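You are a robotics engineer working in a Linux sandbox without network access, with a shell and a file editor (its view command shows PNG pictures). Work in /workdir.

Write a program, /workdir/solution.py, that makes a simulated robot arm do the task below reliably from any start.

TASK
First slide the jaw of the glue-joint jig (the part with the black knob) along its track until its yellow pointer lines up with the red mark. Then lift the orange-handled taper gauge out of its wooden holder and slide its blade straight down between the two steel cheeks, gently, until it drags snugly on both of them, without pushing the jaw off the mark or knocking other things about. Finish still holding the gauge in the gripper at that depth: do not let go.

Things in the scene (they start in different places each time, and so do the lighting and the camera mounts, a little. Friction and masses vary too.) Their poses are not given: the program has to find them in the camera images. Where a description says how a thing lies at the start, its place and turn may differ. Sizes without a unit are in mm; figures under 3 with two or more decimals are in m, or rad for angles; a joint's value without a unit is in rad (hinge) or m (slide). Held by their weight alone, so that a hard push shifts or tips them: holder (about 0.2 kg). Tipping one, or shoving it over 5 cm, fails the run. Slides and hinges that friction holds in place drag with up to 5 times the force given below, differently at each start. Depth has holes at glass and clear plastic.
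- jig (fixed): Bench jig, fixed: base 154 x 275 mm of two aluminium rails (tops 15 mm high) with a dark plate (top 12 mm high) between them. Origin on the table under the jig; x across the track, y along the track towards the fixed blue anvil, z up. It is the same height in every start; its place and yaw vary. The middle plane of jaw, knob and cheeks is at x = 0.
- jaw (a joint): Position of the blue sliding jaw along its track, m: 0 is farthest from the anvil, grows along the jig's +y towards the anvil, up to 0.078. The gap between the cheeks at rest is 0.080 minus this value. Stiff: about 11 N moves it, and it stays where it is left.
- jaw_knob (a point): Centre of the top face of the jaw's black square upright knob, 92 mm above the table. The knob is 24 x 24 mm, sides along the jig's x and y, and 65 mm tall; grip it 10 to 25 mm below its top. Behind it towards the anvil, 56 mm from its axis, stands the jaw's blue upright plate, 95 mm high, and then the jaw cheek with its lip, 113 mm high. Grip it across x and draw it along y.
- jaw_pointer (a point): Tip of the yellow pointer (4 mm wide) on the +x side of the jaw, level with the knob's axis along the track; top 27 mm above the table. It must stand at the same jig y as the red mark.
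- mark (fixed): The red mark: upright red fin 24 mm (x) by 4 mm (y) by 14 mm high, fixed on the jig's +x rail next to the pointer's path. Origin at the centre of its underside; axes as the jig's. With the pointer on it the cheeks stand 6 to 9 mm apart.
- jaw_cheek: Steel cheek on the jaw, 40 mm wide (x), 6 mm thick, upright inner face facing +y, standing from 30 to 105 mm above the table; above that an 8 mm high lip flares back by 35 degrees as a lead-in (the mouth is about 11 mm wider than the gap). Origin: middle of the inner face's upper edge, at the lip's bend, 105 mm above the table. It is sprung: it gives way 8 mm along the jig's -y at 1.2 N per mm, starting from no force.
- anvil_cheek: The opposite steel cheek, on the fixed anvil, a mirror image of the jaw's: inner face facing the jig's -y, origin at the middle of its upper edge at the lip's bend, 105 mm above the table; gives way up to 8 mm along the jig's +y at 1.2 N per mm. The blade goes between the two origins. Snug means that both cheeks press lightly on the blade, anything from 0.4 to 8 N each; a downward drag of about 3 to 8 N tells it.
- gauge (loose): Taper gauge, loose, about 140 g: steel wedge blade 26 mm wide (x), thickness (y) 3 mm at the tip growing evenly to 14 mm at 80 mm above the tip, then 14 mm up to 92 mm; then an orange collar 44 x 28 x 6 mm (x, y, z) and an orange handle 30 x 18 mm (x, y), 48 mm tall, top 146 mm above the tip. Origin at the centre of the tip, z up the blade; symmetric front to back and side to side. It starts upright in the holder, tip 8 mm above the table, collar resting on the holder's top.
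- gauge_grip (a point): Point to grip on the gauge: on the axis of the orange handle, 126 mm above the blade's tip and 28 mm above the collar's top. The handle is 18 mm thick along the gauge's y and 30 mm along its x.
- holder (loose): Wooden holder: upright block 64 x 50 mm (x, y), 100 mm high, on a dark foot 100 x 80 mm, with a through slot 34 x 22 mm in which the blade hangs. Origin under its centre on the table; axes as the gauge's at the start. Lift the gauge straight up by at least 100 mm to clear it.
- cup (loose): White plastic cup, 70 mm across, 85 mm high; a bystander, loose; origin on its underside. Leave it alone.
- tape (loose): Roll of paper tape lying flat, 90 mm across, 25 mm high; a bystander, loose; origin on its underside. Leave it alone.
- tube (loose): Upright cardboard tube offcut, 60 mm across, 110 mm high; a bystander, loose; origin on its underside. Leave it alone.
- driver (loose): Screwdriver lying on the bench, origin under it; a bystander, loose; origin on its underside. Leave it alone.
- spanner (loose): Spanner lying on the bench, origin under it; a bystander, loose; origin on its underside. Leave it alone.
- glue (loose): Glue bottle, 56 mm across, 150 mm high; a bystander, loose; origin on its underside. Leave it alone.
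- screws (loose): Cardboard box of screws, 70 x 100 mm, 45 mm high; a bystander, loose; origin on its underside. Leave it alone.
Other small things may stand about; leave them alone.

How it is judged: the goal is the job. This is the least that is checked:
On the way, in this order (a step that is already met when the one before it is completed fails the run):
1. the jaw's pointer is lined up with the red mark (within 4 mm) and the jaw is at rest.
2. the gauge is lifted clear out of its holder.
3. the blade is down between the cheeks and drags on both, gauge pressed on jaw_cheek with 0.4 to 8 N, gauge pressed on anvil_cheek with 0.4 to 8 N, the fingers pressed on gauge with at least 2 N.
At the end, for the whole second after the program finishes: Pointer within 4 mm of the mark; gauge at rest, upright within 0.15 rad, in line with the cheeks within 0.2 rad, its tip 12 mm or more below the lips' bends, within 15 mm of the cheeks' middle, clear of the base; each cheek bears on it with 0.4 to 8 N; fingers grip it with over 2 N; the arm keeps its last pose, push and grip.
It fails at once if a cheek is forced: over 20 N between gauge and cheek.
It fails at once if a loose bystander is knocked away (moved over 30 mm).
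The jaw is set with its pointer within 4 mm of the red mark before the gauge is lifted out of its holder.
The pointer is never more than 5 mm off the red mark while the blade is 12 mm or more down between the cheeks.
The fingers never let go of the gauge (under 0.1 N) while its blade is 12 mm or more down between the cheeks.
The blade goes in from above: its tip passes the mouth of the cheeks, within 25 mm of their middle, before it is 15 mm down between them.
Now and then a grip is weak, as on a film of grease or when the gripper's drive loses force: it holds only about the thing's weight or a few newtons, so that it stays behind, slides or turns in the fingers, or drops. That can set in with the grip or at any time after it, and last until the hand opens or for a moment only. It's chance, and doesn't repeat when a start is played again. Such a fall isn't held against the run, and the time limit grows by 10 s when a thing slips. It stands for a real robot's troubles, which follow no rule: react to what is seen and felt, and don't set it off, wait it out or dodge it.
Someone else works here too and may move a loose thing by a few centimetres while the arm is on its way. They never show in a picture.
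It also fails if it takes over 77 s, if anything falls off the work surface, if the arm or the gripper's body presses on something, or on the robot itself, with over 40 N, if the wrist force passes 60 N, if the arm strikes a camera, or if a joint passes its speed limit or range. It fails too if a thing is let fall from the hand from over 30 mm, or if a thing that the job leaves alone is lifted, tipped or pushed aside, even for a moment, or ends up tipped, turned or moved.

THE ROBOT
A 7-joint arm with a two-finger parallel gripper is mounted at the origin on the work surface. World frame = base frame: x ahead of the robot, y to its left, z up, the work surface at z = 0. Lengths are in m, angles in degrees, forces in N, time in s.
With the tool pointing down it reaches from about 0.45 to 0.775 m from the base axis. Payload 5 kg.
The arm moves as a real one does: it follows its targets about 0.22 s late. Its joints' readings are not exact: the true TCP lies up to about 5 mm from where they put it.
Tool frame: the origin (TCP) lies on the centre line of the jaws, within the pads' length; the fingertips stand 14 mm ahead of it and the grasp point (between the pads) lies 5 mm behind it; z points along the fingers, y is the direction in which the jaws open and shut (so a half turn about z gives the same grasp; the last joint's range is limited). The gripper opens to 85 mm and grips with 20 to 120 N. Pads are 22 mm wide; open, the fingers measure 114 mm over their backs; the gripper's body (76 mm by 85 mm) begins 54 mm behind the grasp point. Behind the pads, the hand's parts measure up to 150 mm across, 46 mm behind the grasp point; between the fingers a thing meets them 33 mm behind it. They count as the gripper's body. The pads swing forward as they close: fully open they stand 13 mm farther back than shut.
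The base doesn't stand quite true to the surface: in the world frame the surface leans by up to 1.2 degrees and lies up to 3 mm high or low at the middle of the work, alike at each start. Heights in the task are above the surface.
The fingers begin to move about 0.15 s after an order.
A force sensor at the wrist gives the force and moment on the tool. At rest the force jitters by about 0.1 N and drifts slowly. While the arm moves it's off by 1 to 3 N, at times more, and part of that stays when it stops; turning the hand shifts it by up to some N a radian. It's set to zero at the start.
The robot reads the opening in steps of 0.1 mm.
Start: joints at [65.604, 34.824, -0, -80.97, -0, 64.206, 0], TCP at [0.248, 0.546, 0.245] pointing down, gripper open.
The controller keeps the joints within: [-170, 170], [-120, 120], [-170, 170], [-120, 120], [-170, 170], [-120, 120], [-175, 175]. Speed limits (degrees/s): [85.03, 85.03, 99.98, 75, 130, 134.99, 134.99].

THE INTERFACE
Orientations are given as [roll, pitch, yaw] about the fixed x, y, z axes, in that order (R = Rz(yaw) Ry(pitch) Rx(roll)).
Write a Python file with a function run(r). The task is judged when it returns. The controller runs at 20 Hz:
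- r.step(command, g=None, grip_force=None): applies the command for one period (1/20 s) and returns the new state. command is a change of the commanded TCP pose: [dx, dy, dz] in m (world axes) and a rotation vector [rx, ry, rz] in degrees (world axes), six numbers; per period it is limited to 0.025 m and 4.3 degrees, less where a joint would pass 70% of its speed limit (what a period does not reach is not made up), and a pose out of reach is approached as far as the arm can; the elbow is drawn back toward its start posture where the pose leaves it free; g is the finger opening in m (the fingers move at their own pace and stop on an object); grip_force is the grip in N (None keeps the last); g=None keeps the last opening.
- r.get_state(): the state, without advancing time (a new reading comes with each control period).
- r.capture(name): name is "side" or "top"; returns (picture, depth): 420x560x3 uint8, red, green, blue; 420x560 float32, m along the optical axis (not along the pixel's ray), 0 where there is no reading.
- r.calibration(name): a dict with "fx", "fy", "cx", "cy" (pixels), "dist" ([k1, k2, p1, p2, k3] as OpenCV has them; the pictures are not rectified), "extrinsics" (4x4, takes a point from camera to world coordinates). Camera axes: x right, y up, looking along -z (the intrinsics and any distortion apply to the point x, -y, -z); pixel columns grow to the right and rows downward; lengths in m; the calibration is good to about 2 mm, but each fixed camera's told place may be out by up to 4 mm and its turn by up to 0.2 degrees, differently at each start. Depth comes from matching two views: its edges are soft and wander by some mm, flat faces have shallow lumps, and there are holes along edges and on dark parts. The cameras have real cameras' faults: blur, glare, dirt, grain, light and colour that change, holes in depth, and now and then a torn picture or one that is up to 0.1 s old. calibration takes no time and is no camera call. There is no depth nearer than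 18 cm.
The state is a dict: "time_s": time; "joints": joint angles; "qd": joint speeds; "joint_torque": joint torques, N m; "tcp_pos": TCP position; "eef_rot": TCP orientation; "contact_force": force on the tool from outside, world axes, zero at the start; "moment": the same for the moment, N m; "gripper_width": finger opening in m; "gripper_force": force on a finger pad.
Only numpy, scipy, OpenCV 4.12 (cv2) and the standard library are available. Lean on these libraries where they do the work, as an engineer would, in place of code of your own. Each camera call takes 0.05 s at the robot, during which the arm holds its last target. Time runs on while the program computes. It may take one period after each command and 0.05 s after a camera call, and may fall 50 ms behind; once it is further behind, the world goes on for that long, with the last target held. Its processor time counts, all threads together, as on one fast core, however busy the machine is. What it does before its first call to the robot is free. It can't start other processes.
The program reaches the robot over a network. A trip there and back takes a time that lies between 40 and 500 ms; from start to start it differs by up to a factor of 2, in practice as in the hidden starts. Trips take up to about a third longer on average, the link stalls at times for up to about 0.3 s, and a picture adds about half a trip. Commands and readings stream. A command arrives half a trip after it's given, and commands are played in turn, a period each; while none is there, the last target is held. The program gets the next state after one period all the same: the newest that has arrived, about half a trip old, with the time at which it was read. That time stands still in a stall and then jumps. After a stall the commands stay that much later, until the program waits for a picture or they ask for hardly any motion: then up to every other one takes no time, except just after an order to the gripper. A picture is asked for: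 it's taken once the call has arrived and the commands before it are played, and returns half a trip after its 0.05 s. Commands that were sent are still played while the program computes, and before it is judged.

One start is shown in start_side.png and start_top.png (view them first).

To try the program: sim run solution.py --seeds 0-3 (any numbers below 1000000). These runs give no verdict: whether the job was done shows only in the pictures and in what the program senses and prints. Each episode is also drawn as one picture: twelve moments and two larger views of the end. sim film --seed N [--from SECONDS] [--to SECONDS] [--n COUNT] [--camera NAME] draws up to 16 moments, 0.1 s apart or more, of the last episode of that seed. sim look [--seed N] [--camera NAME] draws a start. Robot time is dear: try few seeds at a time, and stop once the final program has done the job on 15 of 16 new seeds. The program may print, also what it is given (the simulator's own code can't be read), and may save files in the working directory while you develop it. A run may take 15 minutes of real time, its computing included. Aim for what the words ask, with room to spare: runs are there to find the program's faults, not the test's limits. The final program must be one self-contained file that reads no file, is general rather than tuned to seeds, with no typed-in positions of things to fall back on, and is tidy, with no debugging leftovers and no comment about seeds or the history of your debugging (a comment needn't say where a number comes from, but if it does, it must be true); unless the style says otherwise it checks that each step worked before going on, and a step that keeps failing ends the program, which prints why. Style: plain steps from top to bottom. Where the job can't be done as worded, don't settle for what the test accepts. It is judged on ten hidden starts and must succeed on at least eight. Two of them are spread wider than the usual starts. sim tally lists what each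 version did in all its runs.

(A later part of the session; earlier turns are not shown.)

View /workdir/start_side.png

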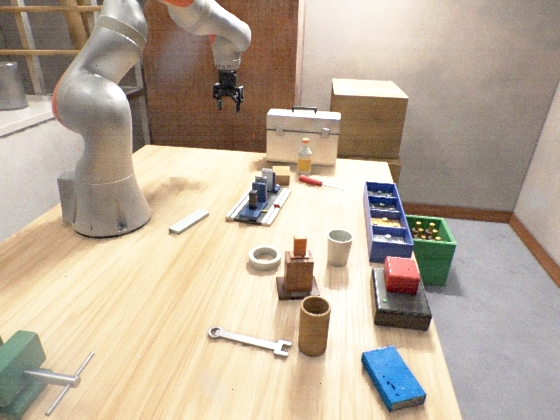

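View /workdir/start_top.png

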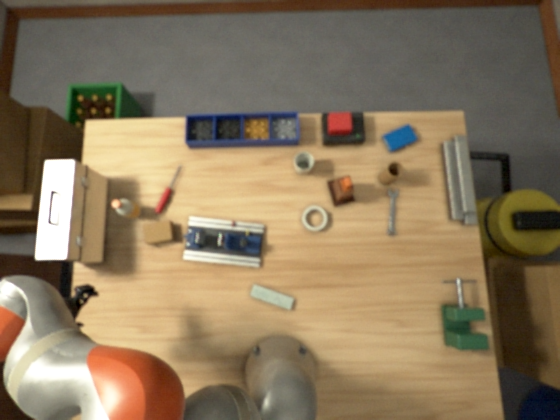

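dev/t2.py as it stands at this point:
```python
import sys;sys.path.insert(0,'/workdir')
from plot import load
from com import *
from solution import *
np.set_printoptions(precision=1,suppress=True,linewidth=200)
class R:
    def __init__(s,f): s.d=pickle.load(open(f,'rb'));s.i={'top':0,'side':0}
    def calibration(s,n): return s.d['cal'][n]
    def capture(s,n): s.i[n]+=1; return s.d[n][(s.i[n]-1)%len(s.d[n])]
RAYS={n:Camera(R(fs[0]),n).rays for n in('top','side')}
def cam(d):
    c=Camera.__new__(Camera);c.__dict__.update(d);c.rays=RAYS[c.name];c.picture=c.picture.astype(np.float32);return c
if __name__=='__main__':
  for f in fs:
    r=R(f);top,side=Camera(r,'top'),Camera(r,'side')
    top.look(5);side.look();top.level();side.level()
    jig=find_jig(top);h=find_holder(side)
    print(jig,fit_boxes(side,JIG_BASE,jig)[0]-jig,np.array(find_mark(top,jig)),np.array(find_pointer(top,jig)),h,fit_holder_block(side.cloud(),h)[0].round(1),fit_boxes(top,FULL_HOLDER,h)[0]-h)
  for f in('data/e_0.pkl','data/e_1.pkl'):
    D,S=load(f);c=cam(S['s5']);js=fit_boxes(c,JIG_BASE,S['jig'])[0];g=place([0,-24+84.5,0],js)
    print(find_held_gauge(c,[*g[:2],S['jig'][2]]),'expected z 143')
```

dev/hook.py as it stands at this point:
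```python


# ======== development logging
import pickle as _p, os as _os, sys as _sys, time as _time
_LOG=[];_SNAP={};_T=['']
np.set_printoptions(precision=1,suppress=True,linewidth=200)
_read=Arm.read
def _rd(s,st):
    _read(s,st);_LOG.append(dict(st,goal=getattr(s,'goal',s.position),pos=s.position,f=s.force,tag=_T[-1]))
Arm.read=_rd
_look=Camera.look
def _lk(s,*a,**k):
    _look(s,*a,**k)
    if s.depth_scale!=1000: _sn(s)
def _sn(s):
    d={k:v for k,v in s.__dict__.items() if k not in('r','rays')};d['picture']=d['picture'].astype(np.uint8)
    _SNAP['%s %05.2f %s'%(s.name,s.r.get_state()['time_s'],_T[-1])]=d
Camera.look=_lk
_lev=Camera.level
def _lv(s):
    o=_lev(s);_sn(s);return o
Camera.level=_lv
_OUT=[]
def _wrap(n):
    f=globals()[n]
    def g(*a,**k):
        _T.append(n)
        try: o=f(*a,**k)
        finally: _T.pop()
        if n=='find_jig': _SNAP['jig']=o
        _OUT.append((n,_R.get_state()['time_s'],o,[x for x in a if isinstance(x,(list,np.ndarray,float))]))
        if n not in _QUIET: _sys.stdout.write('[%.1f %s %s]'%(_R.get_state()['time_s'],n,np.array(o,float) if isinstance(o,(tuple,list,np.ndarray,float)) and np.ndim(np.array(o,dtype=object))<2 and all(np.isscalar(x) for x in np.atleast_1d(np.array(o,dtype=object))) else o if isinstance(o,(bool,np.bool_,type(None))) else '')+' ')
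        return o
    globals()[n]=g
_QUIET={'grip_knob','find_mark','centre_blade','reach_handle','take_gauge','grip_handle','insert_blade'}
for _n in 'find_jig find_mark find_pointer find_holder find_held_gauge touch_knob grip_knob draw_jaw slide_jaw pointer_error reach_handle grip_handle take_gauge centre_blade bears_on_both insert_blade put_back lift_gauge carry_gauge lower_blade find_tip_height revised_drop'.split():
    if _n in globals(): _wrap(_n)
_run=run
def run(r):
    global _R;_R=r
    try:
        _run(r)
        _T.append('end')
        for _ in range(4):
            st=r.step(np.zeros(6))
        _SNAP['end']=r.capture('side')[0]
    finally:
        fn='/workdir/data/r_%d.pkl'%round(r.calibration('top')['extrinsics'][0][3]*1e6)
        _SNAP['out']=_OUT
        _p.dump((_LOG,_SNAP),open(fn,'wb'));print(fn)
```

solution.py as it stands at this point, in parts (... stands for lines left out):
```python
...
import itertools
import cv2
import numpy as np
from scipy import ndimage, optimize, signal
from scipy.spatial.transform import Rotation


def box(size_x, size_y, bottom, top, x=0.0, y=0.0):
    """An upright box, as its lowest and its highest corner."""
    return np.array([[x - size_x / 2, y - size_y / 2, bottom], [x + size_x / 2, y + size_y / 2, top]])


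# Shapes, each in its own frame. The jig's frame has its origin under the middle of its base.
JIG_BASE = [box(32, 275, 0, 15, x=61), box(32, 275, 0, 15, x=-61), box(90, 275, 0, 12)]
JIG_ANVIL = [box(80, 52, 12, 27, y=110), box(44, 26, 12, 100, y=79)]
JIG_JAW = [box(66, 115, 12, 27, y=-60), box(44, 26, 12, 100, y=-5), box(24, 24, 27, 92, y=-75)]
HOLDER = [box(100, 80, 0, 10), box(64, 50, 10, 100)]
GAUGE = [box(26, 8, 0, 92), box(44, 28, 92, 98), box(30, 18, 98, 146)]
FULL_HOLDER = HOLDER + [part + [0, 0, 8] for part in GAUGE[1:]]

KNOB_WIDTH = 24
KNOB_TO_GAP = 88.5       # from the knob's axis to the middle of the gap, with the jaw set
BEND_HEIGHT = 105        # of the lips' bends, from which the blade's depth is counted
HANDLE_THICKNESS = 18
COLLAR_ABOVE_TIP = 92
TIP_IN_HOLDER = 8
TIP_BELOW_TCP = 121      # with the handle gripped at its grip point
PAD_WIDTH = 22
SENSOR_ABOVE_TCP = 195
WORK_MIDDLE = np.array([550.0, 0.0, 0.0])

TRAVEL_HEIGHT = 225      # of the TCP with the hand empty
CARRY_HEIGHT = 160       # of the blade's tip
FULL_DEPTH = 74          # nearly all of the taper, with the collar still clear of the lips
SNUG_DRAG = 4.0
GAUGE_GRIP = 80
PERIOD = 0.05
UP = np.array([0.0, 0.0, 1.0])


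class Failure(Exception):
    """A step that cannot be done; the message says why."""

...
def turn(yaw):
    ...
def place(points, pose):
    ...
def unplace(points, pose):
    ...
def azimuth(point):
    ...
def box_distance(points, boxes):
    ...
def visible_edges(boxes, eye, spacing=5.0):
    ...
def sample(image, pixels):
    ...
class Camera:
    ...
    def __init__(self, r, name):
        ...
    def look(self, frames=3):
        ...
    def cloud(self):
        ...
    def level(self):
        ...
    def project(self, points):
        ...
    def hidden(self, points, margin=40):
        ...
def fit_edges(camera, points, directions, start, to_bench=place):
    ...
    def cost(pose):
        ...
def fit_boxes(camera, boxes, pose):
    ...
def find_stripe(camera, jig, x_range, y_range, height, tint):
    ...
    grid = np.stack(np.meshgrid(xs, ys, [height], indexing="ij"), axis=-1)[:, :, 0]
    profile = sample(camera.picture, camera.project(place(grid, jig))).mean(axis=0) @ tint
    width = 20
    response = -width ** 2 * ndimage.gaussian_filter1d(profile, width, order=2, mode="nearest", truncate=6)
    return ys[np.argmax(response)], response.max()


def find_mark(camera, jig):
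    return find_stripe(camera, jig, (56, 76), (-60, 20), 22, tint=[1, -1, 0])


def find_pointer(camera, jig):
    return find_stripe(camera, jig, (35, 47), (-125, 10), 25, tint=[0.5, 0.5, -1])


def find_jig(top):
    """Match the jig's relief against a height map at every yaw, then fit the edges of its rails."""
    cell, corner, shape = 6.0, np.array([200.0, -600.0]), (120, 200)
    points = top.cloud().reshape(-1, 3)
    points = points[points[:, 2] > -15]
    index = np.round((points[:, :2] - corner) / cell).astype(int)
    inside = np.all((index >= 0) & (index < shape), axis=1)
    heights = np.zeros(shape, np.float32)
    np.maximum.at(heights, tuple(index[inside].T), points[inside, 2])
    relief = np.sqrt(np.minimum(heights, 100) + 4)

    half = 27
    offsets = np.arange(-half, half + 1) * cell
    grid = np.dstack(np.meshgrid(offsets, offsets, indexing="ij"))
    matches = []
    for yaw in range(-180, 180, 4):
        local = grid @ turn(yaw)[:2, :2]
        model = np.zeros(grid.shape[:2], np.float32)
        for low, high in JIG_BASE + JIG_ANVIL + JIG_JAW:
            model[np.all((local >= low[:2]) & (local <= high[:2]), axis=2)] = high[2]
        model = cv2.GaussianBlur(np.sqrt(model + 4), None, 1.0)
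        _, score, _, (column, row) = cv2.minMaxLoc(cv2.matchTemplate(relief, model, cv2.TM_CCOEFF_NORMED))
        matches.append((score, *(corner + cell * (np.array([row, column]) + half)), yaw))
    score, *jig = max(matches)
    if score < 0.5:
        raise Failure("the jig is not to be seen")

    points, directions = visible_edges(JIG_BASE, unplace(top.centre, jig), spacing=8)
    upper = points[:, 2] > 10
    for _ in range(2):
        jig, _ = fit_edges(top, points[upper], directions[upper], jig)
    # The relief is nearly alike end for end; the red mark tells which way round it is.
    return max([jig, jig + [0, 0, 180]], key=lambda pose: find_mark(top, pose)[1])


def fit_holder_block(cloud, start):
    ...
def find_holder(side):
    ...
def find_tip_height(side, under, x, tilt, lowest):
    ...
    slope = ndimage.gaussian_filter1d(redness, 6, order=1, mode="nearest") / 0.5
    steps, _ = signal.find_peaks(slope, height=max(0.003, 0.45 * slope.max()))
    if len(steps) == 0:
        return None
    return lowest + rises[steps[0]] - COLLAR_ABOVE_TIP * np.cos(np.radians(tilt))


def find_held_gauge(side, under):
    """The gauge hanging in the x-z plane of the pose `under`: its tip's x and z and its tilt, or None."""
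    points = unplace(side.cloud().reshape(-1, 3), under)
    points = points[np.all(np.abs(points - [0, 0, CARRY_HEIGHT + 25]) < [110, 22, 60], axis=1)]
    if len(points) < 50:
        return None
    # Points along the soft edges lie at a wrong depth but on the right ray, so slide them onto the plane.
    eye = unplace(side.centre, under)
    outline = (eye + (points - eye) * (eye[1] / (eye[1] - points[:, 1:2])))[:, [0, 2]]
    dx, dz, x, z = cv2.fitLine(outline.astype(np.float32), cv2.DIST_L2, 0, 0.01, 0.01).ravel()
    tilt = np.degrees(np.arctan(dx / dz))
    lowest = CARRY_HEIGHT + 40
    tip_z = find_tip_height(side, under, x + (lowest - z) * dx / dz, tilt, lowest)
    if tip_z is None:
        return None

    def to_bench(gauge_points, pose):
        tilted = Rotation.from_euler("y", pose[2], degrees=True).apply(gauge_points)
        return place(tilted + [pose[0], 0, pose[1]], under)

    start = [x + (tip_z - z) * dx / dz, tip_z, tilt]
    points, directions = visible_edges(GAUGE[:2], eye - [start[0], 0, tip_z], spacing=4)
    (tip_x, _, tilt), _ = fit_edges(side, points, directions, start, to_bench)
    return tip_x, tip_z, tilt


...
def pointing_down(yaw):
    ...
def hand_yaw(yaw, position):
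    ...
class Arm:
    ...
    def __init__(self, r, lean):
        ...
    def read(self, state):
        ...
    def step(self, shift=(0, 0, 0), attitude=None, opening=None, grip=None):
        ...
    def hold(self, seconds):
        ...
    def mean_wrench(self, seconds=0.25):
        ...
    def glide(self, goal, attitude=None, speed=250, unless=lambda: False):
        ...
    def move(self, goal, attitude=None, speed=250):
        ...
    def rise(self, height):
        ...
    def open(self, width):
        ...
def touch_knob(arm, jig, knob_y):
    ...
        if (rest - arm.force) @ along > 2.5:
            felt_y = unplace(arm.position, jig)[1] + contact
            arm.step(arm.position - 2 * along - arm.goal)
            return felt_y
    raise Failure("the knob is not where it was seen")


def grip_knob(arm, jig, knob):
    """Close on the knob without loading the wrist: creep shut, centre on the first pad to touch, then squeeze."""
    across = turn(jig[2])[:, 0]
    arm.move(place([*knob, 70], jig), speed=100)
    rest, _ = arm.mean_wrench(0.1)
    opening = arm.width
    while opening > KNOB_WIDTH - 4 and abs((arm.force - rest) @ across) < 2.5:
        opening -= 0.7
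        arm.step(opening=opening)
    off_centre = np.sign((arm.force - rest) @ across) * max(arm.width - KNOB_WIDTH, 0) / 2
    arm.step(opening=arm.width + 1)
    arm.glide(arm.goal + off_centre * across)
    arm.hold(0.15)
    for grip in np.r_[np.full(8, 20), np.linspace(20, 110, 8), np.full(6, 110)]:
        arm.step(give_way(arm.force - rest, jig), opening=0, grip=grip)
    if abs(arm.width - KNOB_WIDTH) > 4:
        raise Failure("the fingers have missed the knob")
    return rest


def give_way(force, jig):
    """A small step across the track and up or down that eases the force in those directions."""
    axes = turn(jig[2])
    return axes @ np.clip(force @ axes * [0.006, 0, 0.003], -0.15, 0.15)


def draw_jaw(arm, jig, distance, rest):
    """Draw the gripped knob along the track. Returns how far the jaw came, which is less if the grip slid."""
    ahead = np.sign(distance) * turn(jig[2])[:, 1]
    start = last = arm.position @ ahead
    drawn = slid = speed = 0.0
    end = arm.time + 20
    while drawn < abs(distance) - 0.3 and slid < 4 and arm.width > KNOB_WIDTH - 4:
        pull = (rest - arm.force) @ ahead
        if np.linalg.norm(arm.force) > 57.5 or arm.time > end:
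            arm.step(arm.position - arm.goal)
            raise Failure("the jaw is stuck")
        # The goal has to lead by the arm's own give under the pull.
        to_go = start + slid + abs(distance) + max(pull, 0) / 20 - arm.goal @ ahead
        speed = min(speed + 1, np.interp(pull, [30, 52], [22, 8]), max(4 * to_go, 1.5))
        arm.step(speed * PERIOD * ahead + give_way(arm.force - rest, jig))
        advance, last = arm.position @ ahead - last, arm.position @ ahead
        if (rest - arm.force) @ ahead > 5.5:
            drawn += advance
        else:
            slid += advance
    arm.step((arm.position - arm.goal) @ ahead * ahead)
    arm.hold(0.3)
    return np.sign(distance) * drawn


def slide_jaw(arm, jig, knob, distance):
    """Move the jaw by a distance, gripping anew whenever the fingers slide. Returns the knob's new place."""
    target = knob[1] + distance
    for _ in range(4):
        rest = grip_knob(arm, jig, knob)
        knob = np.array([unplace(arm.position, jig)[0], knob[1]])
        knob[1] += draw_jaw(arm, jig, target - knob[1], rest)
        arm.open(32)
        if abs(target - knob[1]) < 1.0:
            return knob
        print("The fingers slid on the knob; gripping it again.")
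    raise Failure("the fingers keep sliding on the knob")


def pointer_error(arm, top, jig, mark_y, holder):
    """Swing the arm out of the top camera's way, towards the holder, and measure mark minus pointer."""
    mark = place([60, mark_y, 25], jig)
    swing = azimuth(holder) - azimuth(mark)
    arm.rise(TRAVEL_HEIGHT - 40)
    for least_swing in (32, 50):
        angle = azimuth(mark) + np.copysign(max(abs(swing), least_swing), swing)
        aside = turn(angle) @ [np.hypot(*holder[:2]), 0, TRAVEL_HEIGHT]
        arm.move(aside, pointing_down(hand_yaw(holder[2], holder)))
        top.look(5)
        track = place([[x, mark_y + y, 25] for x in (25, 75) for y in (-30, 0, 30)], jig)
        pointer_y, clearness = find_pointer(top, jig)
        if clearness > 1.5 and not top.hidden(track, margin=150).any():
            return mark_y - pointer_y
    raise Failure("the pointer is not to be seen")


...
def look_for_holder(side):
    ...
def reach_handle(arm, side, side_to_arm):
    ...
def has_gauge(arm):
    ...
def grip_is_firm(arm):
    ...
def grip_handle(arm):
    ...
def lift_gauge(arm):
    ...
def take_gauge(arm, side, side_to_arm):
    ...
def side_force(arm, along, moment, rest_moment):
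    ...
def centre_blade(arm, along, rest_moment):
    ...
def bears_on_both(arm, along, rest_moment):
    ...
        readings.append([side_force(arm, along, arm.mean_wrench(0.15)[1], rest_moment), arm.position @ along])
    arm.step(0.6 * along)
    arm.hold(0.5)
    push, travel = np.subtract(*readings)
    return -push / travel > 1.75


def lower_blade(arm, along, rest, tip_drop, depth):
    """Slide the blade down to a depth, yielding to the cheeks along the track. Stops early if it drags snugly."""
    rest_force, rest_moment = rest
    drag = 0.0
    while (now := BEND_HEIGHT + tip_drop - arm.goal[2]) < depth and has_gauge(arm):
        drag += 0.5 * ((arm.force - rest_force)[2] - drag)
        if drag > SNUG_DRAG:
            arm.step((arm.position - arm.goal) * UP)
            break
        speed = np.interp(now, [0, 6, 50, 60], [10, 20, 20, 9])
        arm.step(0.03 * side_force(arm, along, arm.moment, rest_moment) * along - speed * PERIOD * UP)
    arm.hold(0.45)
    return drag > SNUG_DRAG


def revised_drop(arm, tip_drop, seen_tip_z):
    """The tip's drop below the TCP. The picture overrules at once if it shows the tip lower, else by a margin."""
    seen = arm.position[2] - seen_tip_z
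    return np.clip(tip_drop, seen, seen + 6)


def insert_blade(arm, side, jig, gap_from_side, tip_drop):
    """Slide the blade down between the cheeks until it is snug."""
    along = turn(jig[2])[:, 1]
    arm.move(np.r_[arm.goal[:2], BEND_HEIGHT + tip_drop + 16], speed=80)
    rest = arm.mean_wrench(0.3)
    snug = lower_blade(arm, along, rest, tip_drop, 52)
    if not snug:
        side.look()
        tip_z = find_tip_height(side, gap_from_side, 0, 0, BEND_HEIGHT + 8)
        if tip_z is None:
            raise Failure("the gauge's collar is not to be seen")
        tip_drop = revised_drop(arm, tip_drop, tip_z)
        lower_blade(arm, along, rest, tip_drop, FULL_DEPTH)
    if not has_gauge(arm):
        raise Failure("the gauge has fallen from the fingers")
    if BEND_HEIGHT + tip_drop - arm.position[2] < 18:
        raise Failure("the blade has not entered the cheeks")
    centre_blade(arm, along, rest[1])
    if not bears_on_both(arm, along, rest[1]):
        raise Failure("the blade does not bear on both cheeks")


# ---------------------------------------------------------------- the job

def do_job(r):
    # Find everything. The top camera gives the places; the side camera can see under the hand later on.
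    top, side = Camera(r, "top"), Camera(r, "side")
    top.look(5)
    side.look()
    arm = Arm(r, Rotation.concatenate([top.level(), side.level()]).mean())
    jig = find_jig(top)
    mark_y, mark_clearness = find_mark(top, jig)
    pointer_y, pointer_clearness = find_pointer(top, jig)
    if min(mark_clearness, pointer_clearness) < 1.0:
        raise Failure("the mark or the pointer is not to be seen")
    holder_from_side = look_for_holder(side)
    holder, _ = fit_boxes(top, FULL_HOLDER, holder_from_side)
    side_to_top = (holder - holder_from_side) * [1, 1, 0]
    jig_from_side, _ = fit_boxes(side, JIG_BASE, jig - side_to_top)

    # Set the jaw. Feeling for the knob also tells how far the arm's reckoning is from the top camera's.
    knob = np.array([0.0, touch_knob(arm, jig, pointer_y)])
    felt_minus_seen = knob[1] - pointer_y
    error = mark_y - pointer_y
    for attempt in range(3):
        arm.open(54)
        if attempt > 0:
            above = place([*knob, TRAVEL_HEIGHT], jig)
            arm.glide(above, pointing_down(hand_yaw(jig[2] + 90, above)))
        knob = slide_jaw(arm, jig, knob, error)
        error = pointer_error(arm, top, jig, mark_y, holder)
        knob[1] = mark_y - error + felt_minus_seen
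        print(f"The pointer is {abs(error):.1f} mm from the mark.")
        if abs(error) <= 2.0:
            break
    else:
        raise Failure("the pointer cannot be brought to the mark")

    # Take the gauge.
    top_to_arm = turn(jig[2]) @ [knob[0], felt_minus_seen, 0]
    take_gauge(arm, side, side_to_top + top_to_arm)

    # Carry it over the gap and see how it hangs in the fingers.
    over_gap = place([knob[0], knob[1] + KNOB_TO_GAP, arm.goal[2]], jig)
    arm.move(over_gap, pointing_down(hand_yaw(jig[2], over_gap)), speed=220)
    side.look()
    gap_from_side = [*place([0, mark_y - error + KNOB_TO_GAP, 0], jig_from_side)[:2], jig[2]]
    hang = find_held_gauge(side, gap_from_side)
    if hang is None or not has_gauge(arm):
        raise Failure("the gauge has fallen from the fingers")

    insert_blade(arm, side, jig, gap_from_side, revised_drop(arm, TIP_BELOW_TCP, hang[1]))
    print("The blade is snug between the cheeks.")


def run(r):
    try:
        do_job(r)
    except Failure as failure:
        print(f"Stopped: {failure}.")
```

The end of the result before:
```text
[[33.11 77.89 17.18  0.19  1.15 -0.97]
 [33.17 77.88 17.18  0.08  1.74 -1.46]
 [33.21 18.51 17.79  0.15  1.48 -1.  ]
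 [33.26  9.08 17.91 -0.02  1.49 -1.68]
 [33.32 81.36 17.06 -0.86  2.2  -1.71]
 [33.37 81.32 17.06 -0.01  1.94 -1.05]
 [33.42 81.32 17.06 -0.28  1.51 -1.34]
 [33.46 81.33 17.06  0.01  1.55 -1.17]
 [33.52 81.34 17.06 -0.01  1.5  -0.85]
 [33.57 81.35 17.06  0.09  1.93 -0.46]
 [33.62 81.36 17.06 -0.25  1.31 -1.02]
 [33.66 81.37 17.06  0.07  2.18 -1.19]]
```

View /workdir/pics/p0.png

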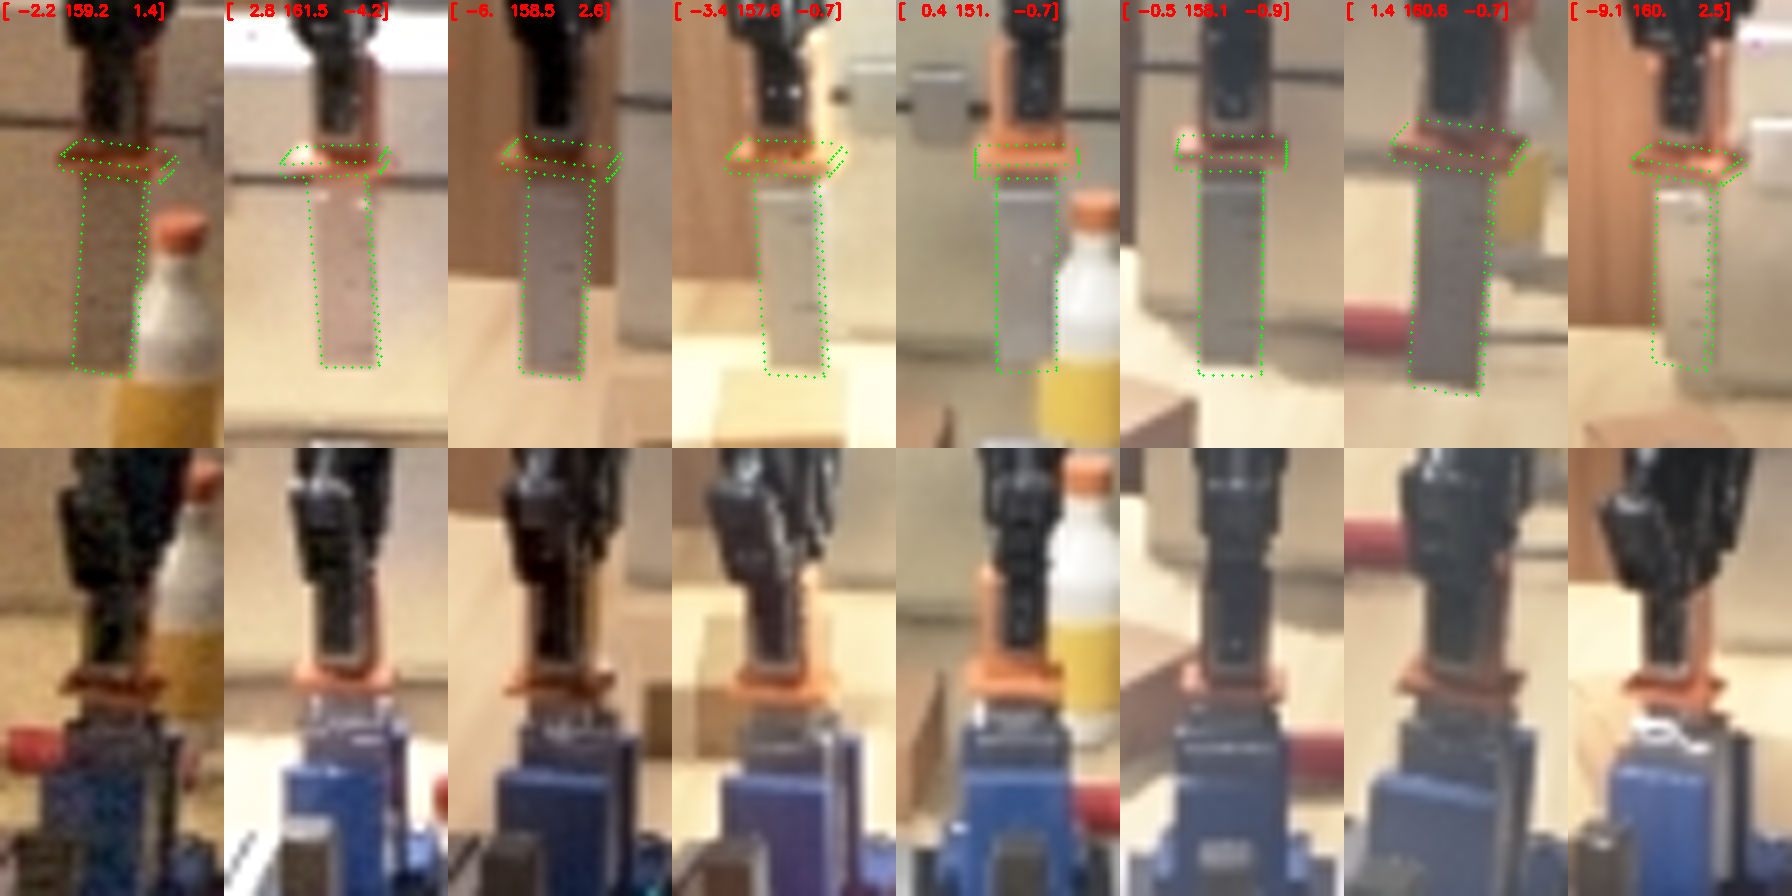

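```bash
cd /workdir; python3 - <<'E'
s=open('solution.py').read()
def rep(a,b):
    global s
    assert s.count(a)==1,a
    s=s.replace(a,b)
def between(a,b,new):
    global s
    i=s.index(a);j=s.index(b,i);s=s[:i]+new+s[j:]
rep("# Shapes, each in its own frame. The jig's frame has its origin under the middle of its base.",
    "# Shapes, each in its own frame. The jig's origin is under the middle of its base, the jaw's under its knob.")
rep("box(44, 26, 12, 100, y=79)]","box(44, 28, 12, 105, y=82)]")
between("JIG_JAW =","HOLDER =","JAW = [box(66, 115, 12, 27, y=15), box(44, 28, 12, 105, y=70), box(24, 24, 27, 92)]\n")
rep("KNOB_TO_GAP = 88.5 ","KNOB_TO_GAP = 89   ")
rep("GAUGE_GRIP = 80\n","KNOB_GRIP = 110\nGAUGE_GRIP = 80\n")
between("def find_mark","def find_jig",'''def find_mark(top, jig):
    return find_stripe(top, jig, (56, 76), (-50, 2), 22, tint=[1, -1, 0])


def find_pointer(top, jig):
    """Place the jaw roughly by its upright parts in the depth, then look for the pointer beside its knob."""
    points = unplace(top.cloud().reshape(-1, 3), jig)
    upright = points[np.all(np.abs(points - [0, -30, 85]) < [28, 95, 35], axis=1)]
    knob_y = min(np.arange(-110, -8, 2.0),
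                 key=lambda y: np.clip(box_distance(upright - [0, y, 0], JAW), 0, 10).sum())
    return find_stripe(top, jig, (35, 47), (knob_y - 25, knob_y + 25), 25, tint=[0.5, 0.5, -1])


''')
rep("    matches = []\n","    parts = JIG_BASE + JIG_ANVIL + [part - [0, 72, 0] for part in JAW]\n    matches = []\n")
rep("in JIG_BASE + JIG_ANVIL + JIG_JAW:","in parts:")
rep("""    (tip_x, _, tilt), _ = fit_edges(side, points, directions, start, to_bench)
    return tip_x, tip_z, tilt
""","""    tip_x, _, tilt = (start + fit_edges(side, points, directions, start, to_bench)[0]) / 2
    return tip_x, tip_z, tilt
""")
between("def grip_knob","def give_way",'''def grip_knob(arm, jig, knob):
    """Close on the knob without loading the wrist: creep shut, centre on the first pad to touch, then squeeze.

    Returns the force reading from before the contact.
    """
    across = turn(jig[2])[:, 0]
    arm.move(place([*knob, 70], jig), speed=100)
    rest, rest_moment = arm.mean_wrench(0.1)
    for opening in np.arange(min(arm.width, KNOB_WIDTH + 22), KNOB_WIDTH - 3, -0.4):
        arm.step(opening=opening)
        push = (arm.moment - rest_moment) @ np.cross(across, UP) / SENSOR_ABOVE_TCP
        if abs(push) > 1.0:
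            off_centre = np.sign(push) * max(arm.width - KNOB_WIDTH, 0) / 2
            arm.step(opening=arm.width + 2)
            arm.move(arm.goal + off_centre * across)
            break
    for grip in np.r_[np.full(8, 20), np.linspace(20, KNOB_GRIP, 8), np.full(6, KNOB_GRIP)]:
        arm.step(give_way(arm.force - rest, jig), opening=0, grip=grip)
    return rest


def has_knob(arm):
    return abs(arm.width - KNOB_WIDTH) < 4


''')
between("def draw_jaw","def pointer_error",'''def draw_jaw(arm, jig, distance, rest):
    """Draw the gripped knob along the track. Returns how far the jaw came, which is less if the fingers slid."""
    ahead = np.sign(distance) * turn(jig[2])[:, 1]
    start = arm.position @ ahead
    drawn = slid = speed = pull = standing = 0.0
    end = arm.time + 20
    while drawn < abs(distance) - 0.3 and standing < 0.6:
        if np.linalg.norm(arm.force) > 58 or arm.time > end:
            arm.step(arm.position - arm.goal)
            raise Failure("the jaw is stuck")
        if slid < 3 and has_knob(arm):
            # The goal has to lead by the arm's own give under the pull.
            to_go = start + slid + abs(distance) + max(pull, 0) / 20 - arm.goal @ ahead
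            speed = min(speed + 1, np.interp(pull, [25, 45], [22, 8]), max(4 * to_go, 1.5))
        else:
            speed, standing = 0.0, standing + PERIOD
        arm.step(speed * PERIOD * ahead + give_way(arm.force - rest, jig))
        # The jaw follows only while the pull is at least half of its nominal drag.
        pull = (rest - arm.force) @ ahead
        advance = arm.position @ ahead - start - drawn - slid
        if pull > 5.5:
            drawn += advance
        else:
            slid += advance
    arm.step((arm.position - arm.goal) @ ahead * ahead)
    arm.hold(0.3)
    return np.sign(distance) * drawn


def slide_jaw(arm, jig, knob, distance):
    """Move the jaw by a distance, gripping anew if the fingers slide. Returns the knob's place as felt."""
    knob_x, knob_y = knob
    target = knob_y + distance
    for _ in range(4):
        rest = grip_knob(arm, jig, (knob_x, knob_y))
        if has_knob(arm):
            knob_x = unplace(arm.position, jig)[0]
            knob_y += draw_jaw(arm, jig, target - knob_y, rest)
        lost = not has_knob(arm)
        arm.open(KNOB_WIDTH + 10)
        if lost or abs(target - knob_y) < 1.0:
            return np.array([knob_x, knob_y])
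        print("The fingers slid on the knob; gripping it again.")
    raise Failure("the fingers keep sliding on the knob")


''')
between("def lower_blade","def run(r)",'''def lower_blade(arm, along, rest, tip_drop, depth):
    """Slide the blade down to a depth, yielding to the cheeks along the track. Stops early if it drags snugly.

    Returns False if the grip changed on the way, because then the gauge may have slid in the fingers.
    """
    rest_force, rest_moment = rest
    was_firm, steady, drag = grip_is_firm(arm), True, 0.0
    while (now := BEND_HEIGHT + tip_drop - arm.goal[2]) < depth:
        drag += 0.5 * ((arm.force - rest_force)[2] - drag)
        steady = has_gauge(arm) and grip_is_firm(arm) == was_firm
        if drag > SNUG_DRAG or not steady:
            arm.step((arm.position - arm.goal) * UP)
            break
        speed = np.interp(now, [0, 6, 50, 60], [10, 20, 20, 10])
        arm.step(0.03 * side_force(arm, along, arm.moment, rest_moment) * along - speed * PERIOD * UP)
    arm.hold(0.45)
    return steady


def revised_drop(arm, tip_drop, seen_tip_z):
    """The tip's drop below the TCP. The picture overrules at once if it shows the tip lower, else by a margin."""
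    seen = arm.position[2] - seen_tip_z
    return np.clip(tip_drop, seen, seen + 6)


def line_up_gauge(arm, side, gap):
    """See how the gauge hangs in the fingers and bring it upright over the gap. Returns the tip's drop."""
    across, along, _ = turn(gap[2]).T
    for _ in range(3):
        side.look()
        hang = find_held_gauge(side, gap)
        if not has_gauge(arm):
            return TIP_BELOW_TCP
        if hang is None:
            continue
        tip_x, tip_z, tilt = hang
        if abs(tilt) < 5:
            tip_drop = revised_drop(arm, TIP_BELOW_TCP, tip_z)
            mid_blade_x = tip_x + 50 * np.tan(np.radians(tilt))
            over_mouth = np.r_[arm.goal[:2], BEND_HEIGHT + tip_drop + 16]
            arm.move(over_mouth - mid_blade_x * across, speed=80)
            return tip_drop
        print("The gauge has turned in the fingers; setting it upright.")
        arm.move(arm.goal, Rotation.from_rotvec(-tilt * along, degrees=True) * arm.attitude)
    raise Failure("the gauge is not seen hanging upright in the fingers")


def regrip_in_cheeks(arm, side, gap):
    """Take hold again of a gauge that has slipped from the fingers and stands between the cheeks."""
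    arm.move(np.r_[arm.goal[:2], CARRY_HEIGHT + TIP_BELOW_TCP], pointing_down(hand_yaw(gap[2], gap)))
    arm.open(70)
    side.look()
    points = unplace(side.cloud().reshape(-1, 3), gap)
    handle = np.all(np.abs(points - [0, 0, 155]) < [22, 20, 15], axis=1)
    tip_z = find_tip_height(side, gap, 0, 0, BEND_HEIGHT)
    if handle.sum() < 25 or tip_z is None:
        raise Failure("the gauge has fallen from the fingers and stands neither in the holder nor in the cheeks")
    print("The gauge slipped into the cheeks; gripping it again.")
    arm.move(np.r_[arm.goal[:2], tip_z + TIP_BELOW_TCP + 3], speed=100)
    grip_handle(arm)
    arm.move(arm.goal + 14 * UP, speed=30)


def insert_blade(arm, side, gap, tip_drop):
    """Slide the blade down between the cheeks until it bears on both."""
    along = turn(gap[2])[:, 1]
    rest = arm.mean_wrench(0.3)
    lower_blade(arm, along, rest, tip_drop, SAFE_DEPTH)
    for _ in range(4):
        if not has_gauge(arm):
            regrip_in_cheeks(arm, side, gap)
            tip_drop = TIP_BELOW_TCP
        side.look()
        collar_z = arm.position[2] - tip_drop + COLLAR_ABOVE_TIP
        tip_z = find_tip_height(side, gap, 0, 0, max(BEND_HEIGHT, collar_z - 50))
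        if tip_z is not None:
            tip_drop = revised_drop(arm, tip_drop, tip_z)
        if lower_blade(arm, along, rest, tip_drop, FULL_DEPTH):
            centre_blade(arm, along, rest[1])
            deep = BEND_HEIGHT + tip_drop - arm.position[2] > 20
            if deep and bears_on_both(arm, along, rest[1]) and has_gauge(arm) and arm.grip > 2:
                return
    raise Failure("the blade does not come to bear on both cheeks")


# ---------------------------------------------------------------- the job

def do_job(r):
    # Find everything. The top camera gives the places; the side camera can see under the hand later on.
    top, side = Camera(r, "top"), Camera(r, "side")
    top.look(5)
    side.look()
    arm = Arm(r, Rotation.concatenate([top.level(), side.level()]).mean())
    jig = find_jig(top)
    mark_y, mark_clearness = find_mark(top, jig)
    pointer_y, pointer_clearness = find_pointer(top, jig)
    if min(mark_clearness, pointer_clearness) < 0.8:
        raise Failure("the mark or the pointer is not to be seen")
    holder_from_side = look_for_holder(side)
    _, holder = fit_holder_block(top.cloud(), holder_from_side)
    holder, _ = fit_boxes(top, FULL_HOLDER, [*holder[:2], holder_from_side[2]])
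    side_to_top = (holder - holder_from_side) * [1, 1, 0]
    jig_from_side, _ = fit_boxes(side, JIG_BASE, jig - side_to_top)

    # Set the jaw. Feeling for the knob also tells how far the arm's reckoning is from the top camera's.
    knob = np.array([0.0, touch_knob(arm, jig, pointer_y)])
    felt_minus_seen = knob[1] - pointer_y
    error = mark_y - pointer_y
    for attempt in range(3):
        arm.open(54)
        if attempt > 0:
            above = place([*knob, TRAVEL_HEIGHT], jig)
            arm.glide(above, pointing_down(hand_yaw(jig[2] + 90, above)))
        knob = slide_jaw(arm, jig, knob, error)
        error = pointer_error(arm, top, jig, mark_y, holder)
        knob[1] = mark_y - error + felt_minus_seen
        print(f"The pointer is {abs(error):.1f} mm from the mark.")
        if abs(error) <= 2.0:
            break
    else:
        raise Failure("the pointer cannot be brought to the mark")

    # Take the gauge and carry it over the gap; take it again if it has dropped back into the holder.
    top_to_arm = turn(jig[2]) @ [knob[0], felt_minus_seen, 0]
    over_gap = place([knob[0], knob[1] + KNOB_TO_GAP, CARRY_HEIGHT + TIP_BELOW_TCP], jig)
    for _ in range(3):
        take_gauge(arm, side, side_to_top + top_to_arm)
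        arm.move(over_gap, pointing_down(hand_yaw(jig[2], over_gap)), speed=220)
        if has_gauge(arm):
            break
        side.look()
        if find_holder(side) is None:
            break
    else:
        raise Failure("the gauge keeps dropping back into its holder")

    # Slide it in. From here on the side camera watches it, so the gap's pose is the one that camera sees.
    gap = [*place([0, mark_y - error + KNOB_TO_GAP, 0], jig_from_side)[:2], jig[2]]
    tip_drop = line_up_gauge(arm, side, gap)
    insert_blade(arm, side, gap, tip_drop)
    print("The blade is snug between the cheeks.")


''')
rep("FULL_DEPTH = 74 ","SAFE_DEPTH = 44          # the collar cannot reach the lips here, however far the handle has slid\nFULL_DEPTH = 74 ")
open('solution.py','w').write(s)
h=open('dev/hook.py').read()
h=h.replace("revised_drop'","revised_drop line_up_gauge regrip_in_cheeks'")
open('dev/hook.py','w').write(h)
E
python3 dev/t2.py 2>&1 | head -8
cat > dev/v10.py <<'E'
from t2 import *
for f in sorted(glob.glob('data/r_*')):
    D,S=load(f);O={o[0]:o for o in S['out']}
    tops=[cam(S[k]) for k in S if k.startswith('top')];jig=find_jig(tops[0])
    under=O['find_held_gauge'][3][0];t=O['find_held_gauge'][1]
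    c=cam(S[min([k for k in S if k.startswith('side')],key=lambda k:abs(float(k.split()[1])-t))])
    s0=cam(S[[k for k in S if k.startswith('side')][0]]);hs=find_holder(s0);m,h=fit_holder_block(tops[0].cloud(),hs);h2=fit_boxes(tops[0],FULL_HOLDER,[*h[:2],hs[2]])[0]
    print(jig-S['jig'],np.array([find_pointer(t,jig)[0] for t in tops]),np.array([o[2][0] for o in S['out'] if o[0]=='find_pointer']),find_mark(tops[0],jig)[0],np.array(find_held_gauge(c,under)),h-hs,h2-hs,fit_boxes(s0,JIG_BASE,jig-(h2-hs)*[1,1,0])[0]-jig)
E
python3 dev/v10.py
```

```text
[510.9 151.4 -13.8] [-4.3 -3.8 -0.6] [-24.    2.1] [-65.8   3.8] [ 403.6 -175.5  168.2] 1.7 [ 3.7 -0.2  0.3]
[597.8 169.9 -12.3] [-0.1  1.1 -0.7] [-24.8   7.1] [-88.5   9.5] [ 646.1 -209.1    5.2] 1.6 [-0.9  0.2 -1.8]
[533.6 -34.5   2.3] [ 1.2 -4.8  0.1] [-24.8   7.8] [-89.5  12.4] [ 432.1 -269.    -1.5] 1.3 [-3.5  2.8  0.6]
[645.  142.5 -11.8] [-4.4 -0.5  0.4] [-21.8   5.6] [-93.2  10.9] [ 486.5 -354.9  135.4] 1.6 [ 2.  -0.9  0.7]
[636.5  94.   13. ] [ 1.4  1.3 -0.2] [-25.8   6. ] [-79.   9.] [ 423.  -284.    12.7] 1.0 [-1.8 -2.8 -1. ]
[446.  113.9  -3.3] [ 3.7  3.1 -1. ] [-24.2   6. ] [-84.    9.2] [ 457.3 -279.4   19.6] 1.3 [-2.6 -3.1 -1.2]
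[551.9 247.4  -6.2] [-1.4  0.4 -0.3] [-25.   10.1] [-95.   15.5] [ 454.8 -312.   134.5] 1.2 [-0.  -0.2  0.7]
[463.9 123.5  -7.7] [-1.9  1.5 -0.4] [-23.2   6.7] [-60.5   9.9] [ 430.  -298.9  163.3] 1.5 [ 1.  -1.5  0.9]
[0. 0. 0.] [-60.2 -23.2] [-60.2 -23.2] -23.0 [ -6.  157.6   1. ] [1.7 0.2 0.4] [ 1.2 -1.5  1.1] [-1.9  1.6 -0.4]
[0. 0. 0.] [-79.  -25.8] [-79.  -25.8] -25.75 [ -2.  157.5  -0.9] [-1.8 10.   2.3] [-5.3 11.  -0.7] [  4.6 -13.4  -0.2]
[0. 0. 0.] [-88.5 -24.8] [-88.5 -24.8] -24.75 [ -4.6 159.2   2.3] [ 0.1 -3.1  2.4] [-1.1  0.1 -1.8] [ 0.   0.4 -0.8]
[0. 0. 0.] [-91.8 -24. ] [-91.8 -24. ] -23.75 [ -7.6 160.    0.8] [-4.7 -2.8 -5.4] [-3.  -2.9  0.1] [ 5.   3.4 -0.4]
[0. 0. 0.] [-56.5 -23.8] [-56.5 -23.8] -24.5 [ -3.1 158.1   1.1] [ 7.4  1.5 -0.7] [ 7.2  0.1 -0.5] [-8.  -3.2 -0.2]
[0. 0. 0.] [-95. -26.] [-95. -26.] -25.0 [ -0.3 161.5  -1.3] [ 0.2 -2.5 -3.6] [-0.2 -0.3  0.5] [-1.4 -0.  -0.2]
[0. 0. 0.] [-93.5 -21.5] [-93.5 -21.5] -21.75 [ -2.2 155.   -0. ] [ 3.7 -1.7  1.4] [ 2.1 -1.   0.6] [-4.3 -0.4  0.3]
[0. 0. 0.] [-66. -24.] [-66. -24.] -24.0 [ -1.  158.   -0.7] [ 5.1 -0.7  0. ] [ 3.7 -0.1  0.2] [-4.4 -3.8 -0.6]
[0. 0. 0.] [-89.8 -25. ] [-89.8 -25. ] -25.0 [  0.3 152.5  -1. ] [-2.7  1.2 -4.8] [-3.4  2.6  0.5] [ 1.1 -5.1  0.1]
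[0. 0. 0.] [-80.2 -24.8] [-80.2 -24.8] -25.25 [ -0.4 151.   -0.4] [-2.3  6.4  4.1] [ 0.8  4.4 -1.3] [-1.4 -6.  -0. ]
[0. 0. 0.] [-59.8 -25.5] [-59.8 -25.5] -26.25 [ -1.2 160.6   1.1] [ 3.5 -7.7  0.3] [ 1.5 -8.1  0.5] [-2.5  7.1 -0.7]
[0. 0. 0.] [-83.5 -23.8] [-83.5 -23.8] -24.25 [ -7.2 158.5   1.6] [-1.7 -3.6 -3.5] [-2.2 -3.1 -0.7] [ 3.8  3.1 -1.1]
```

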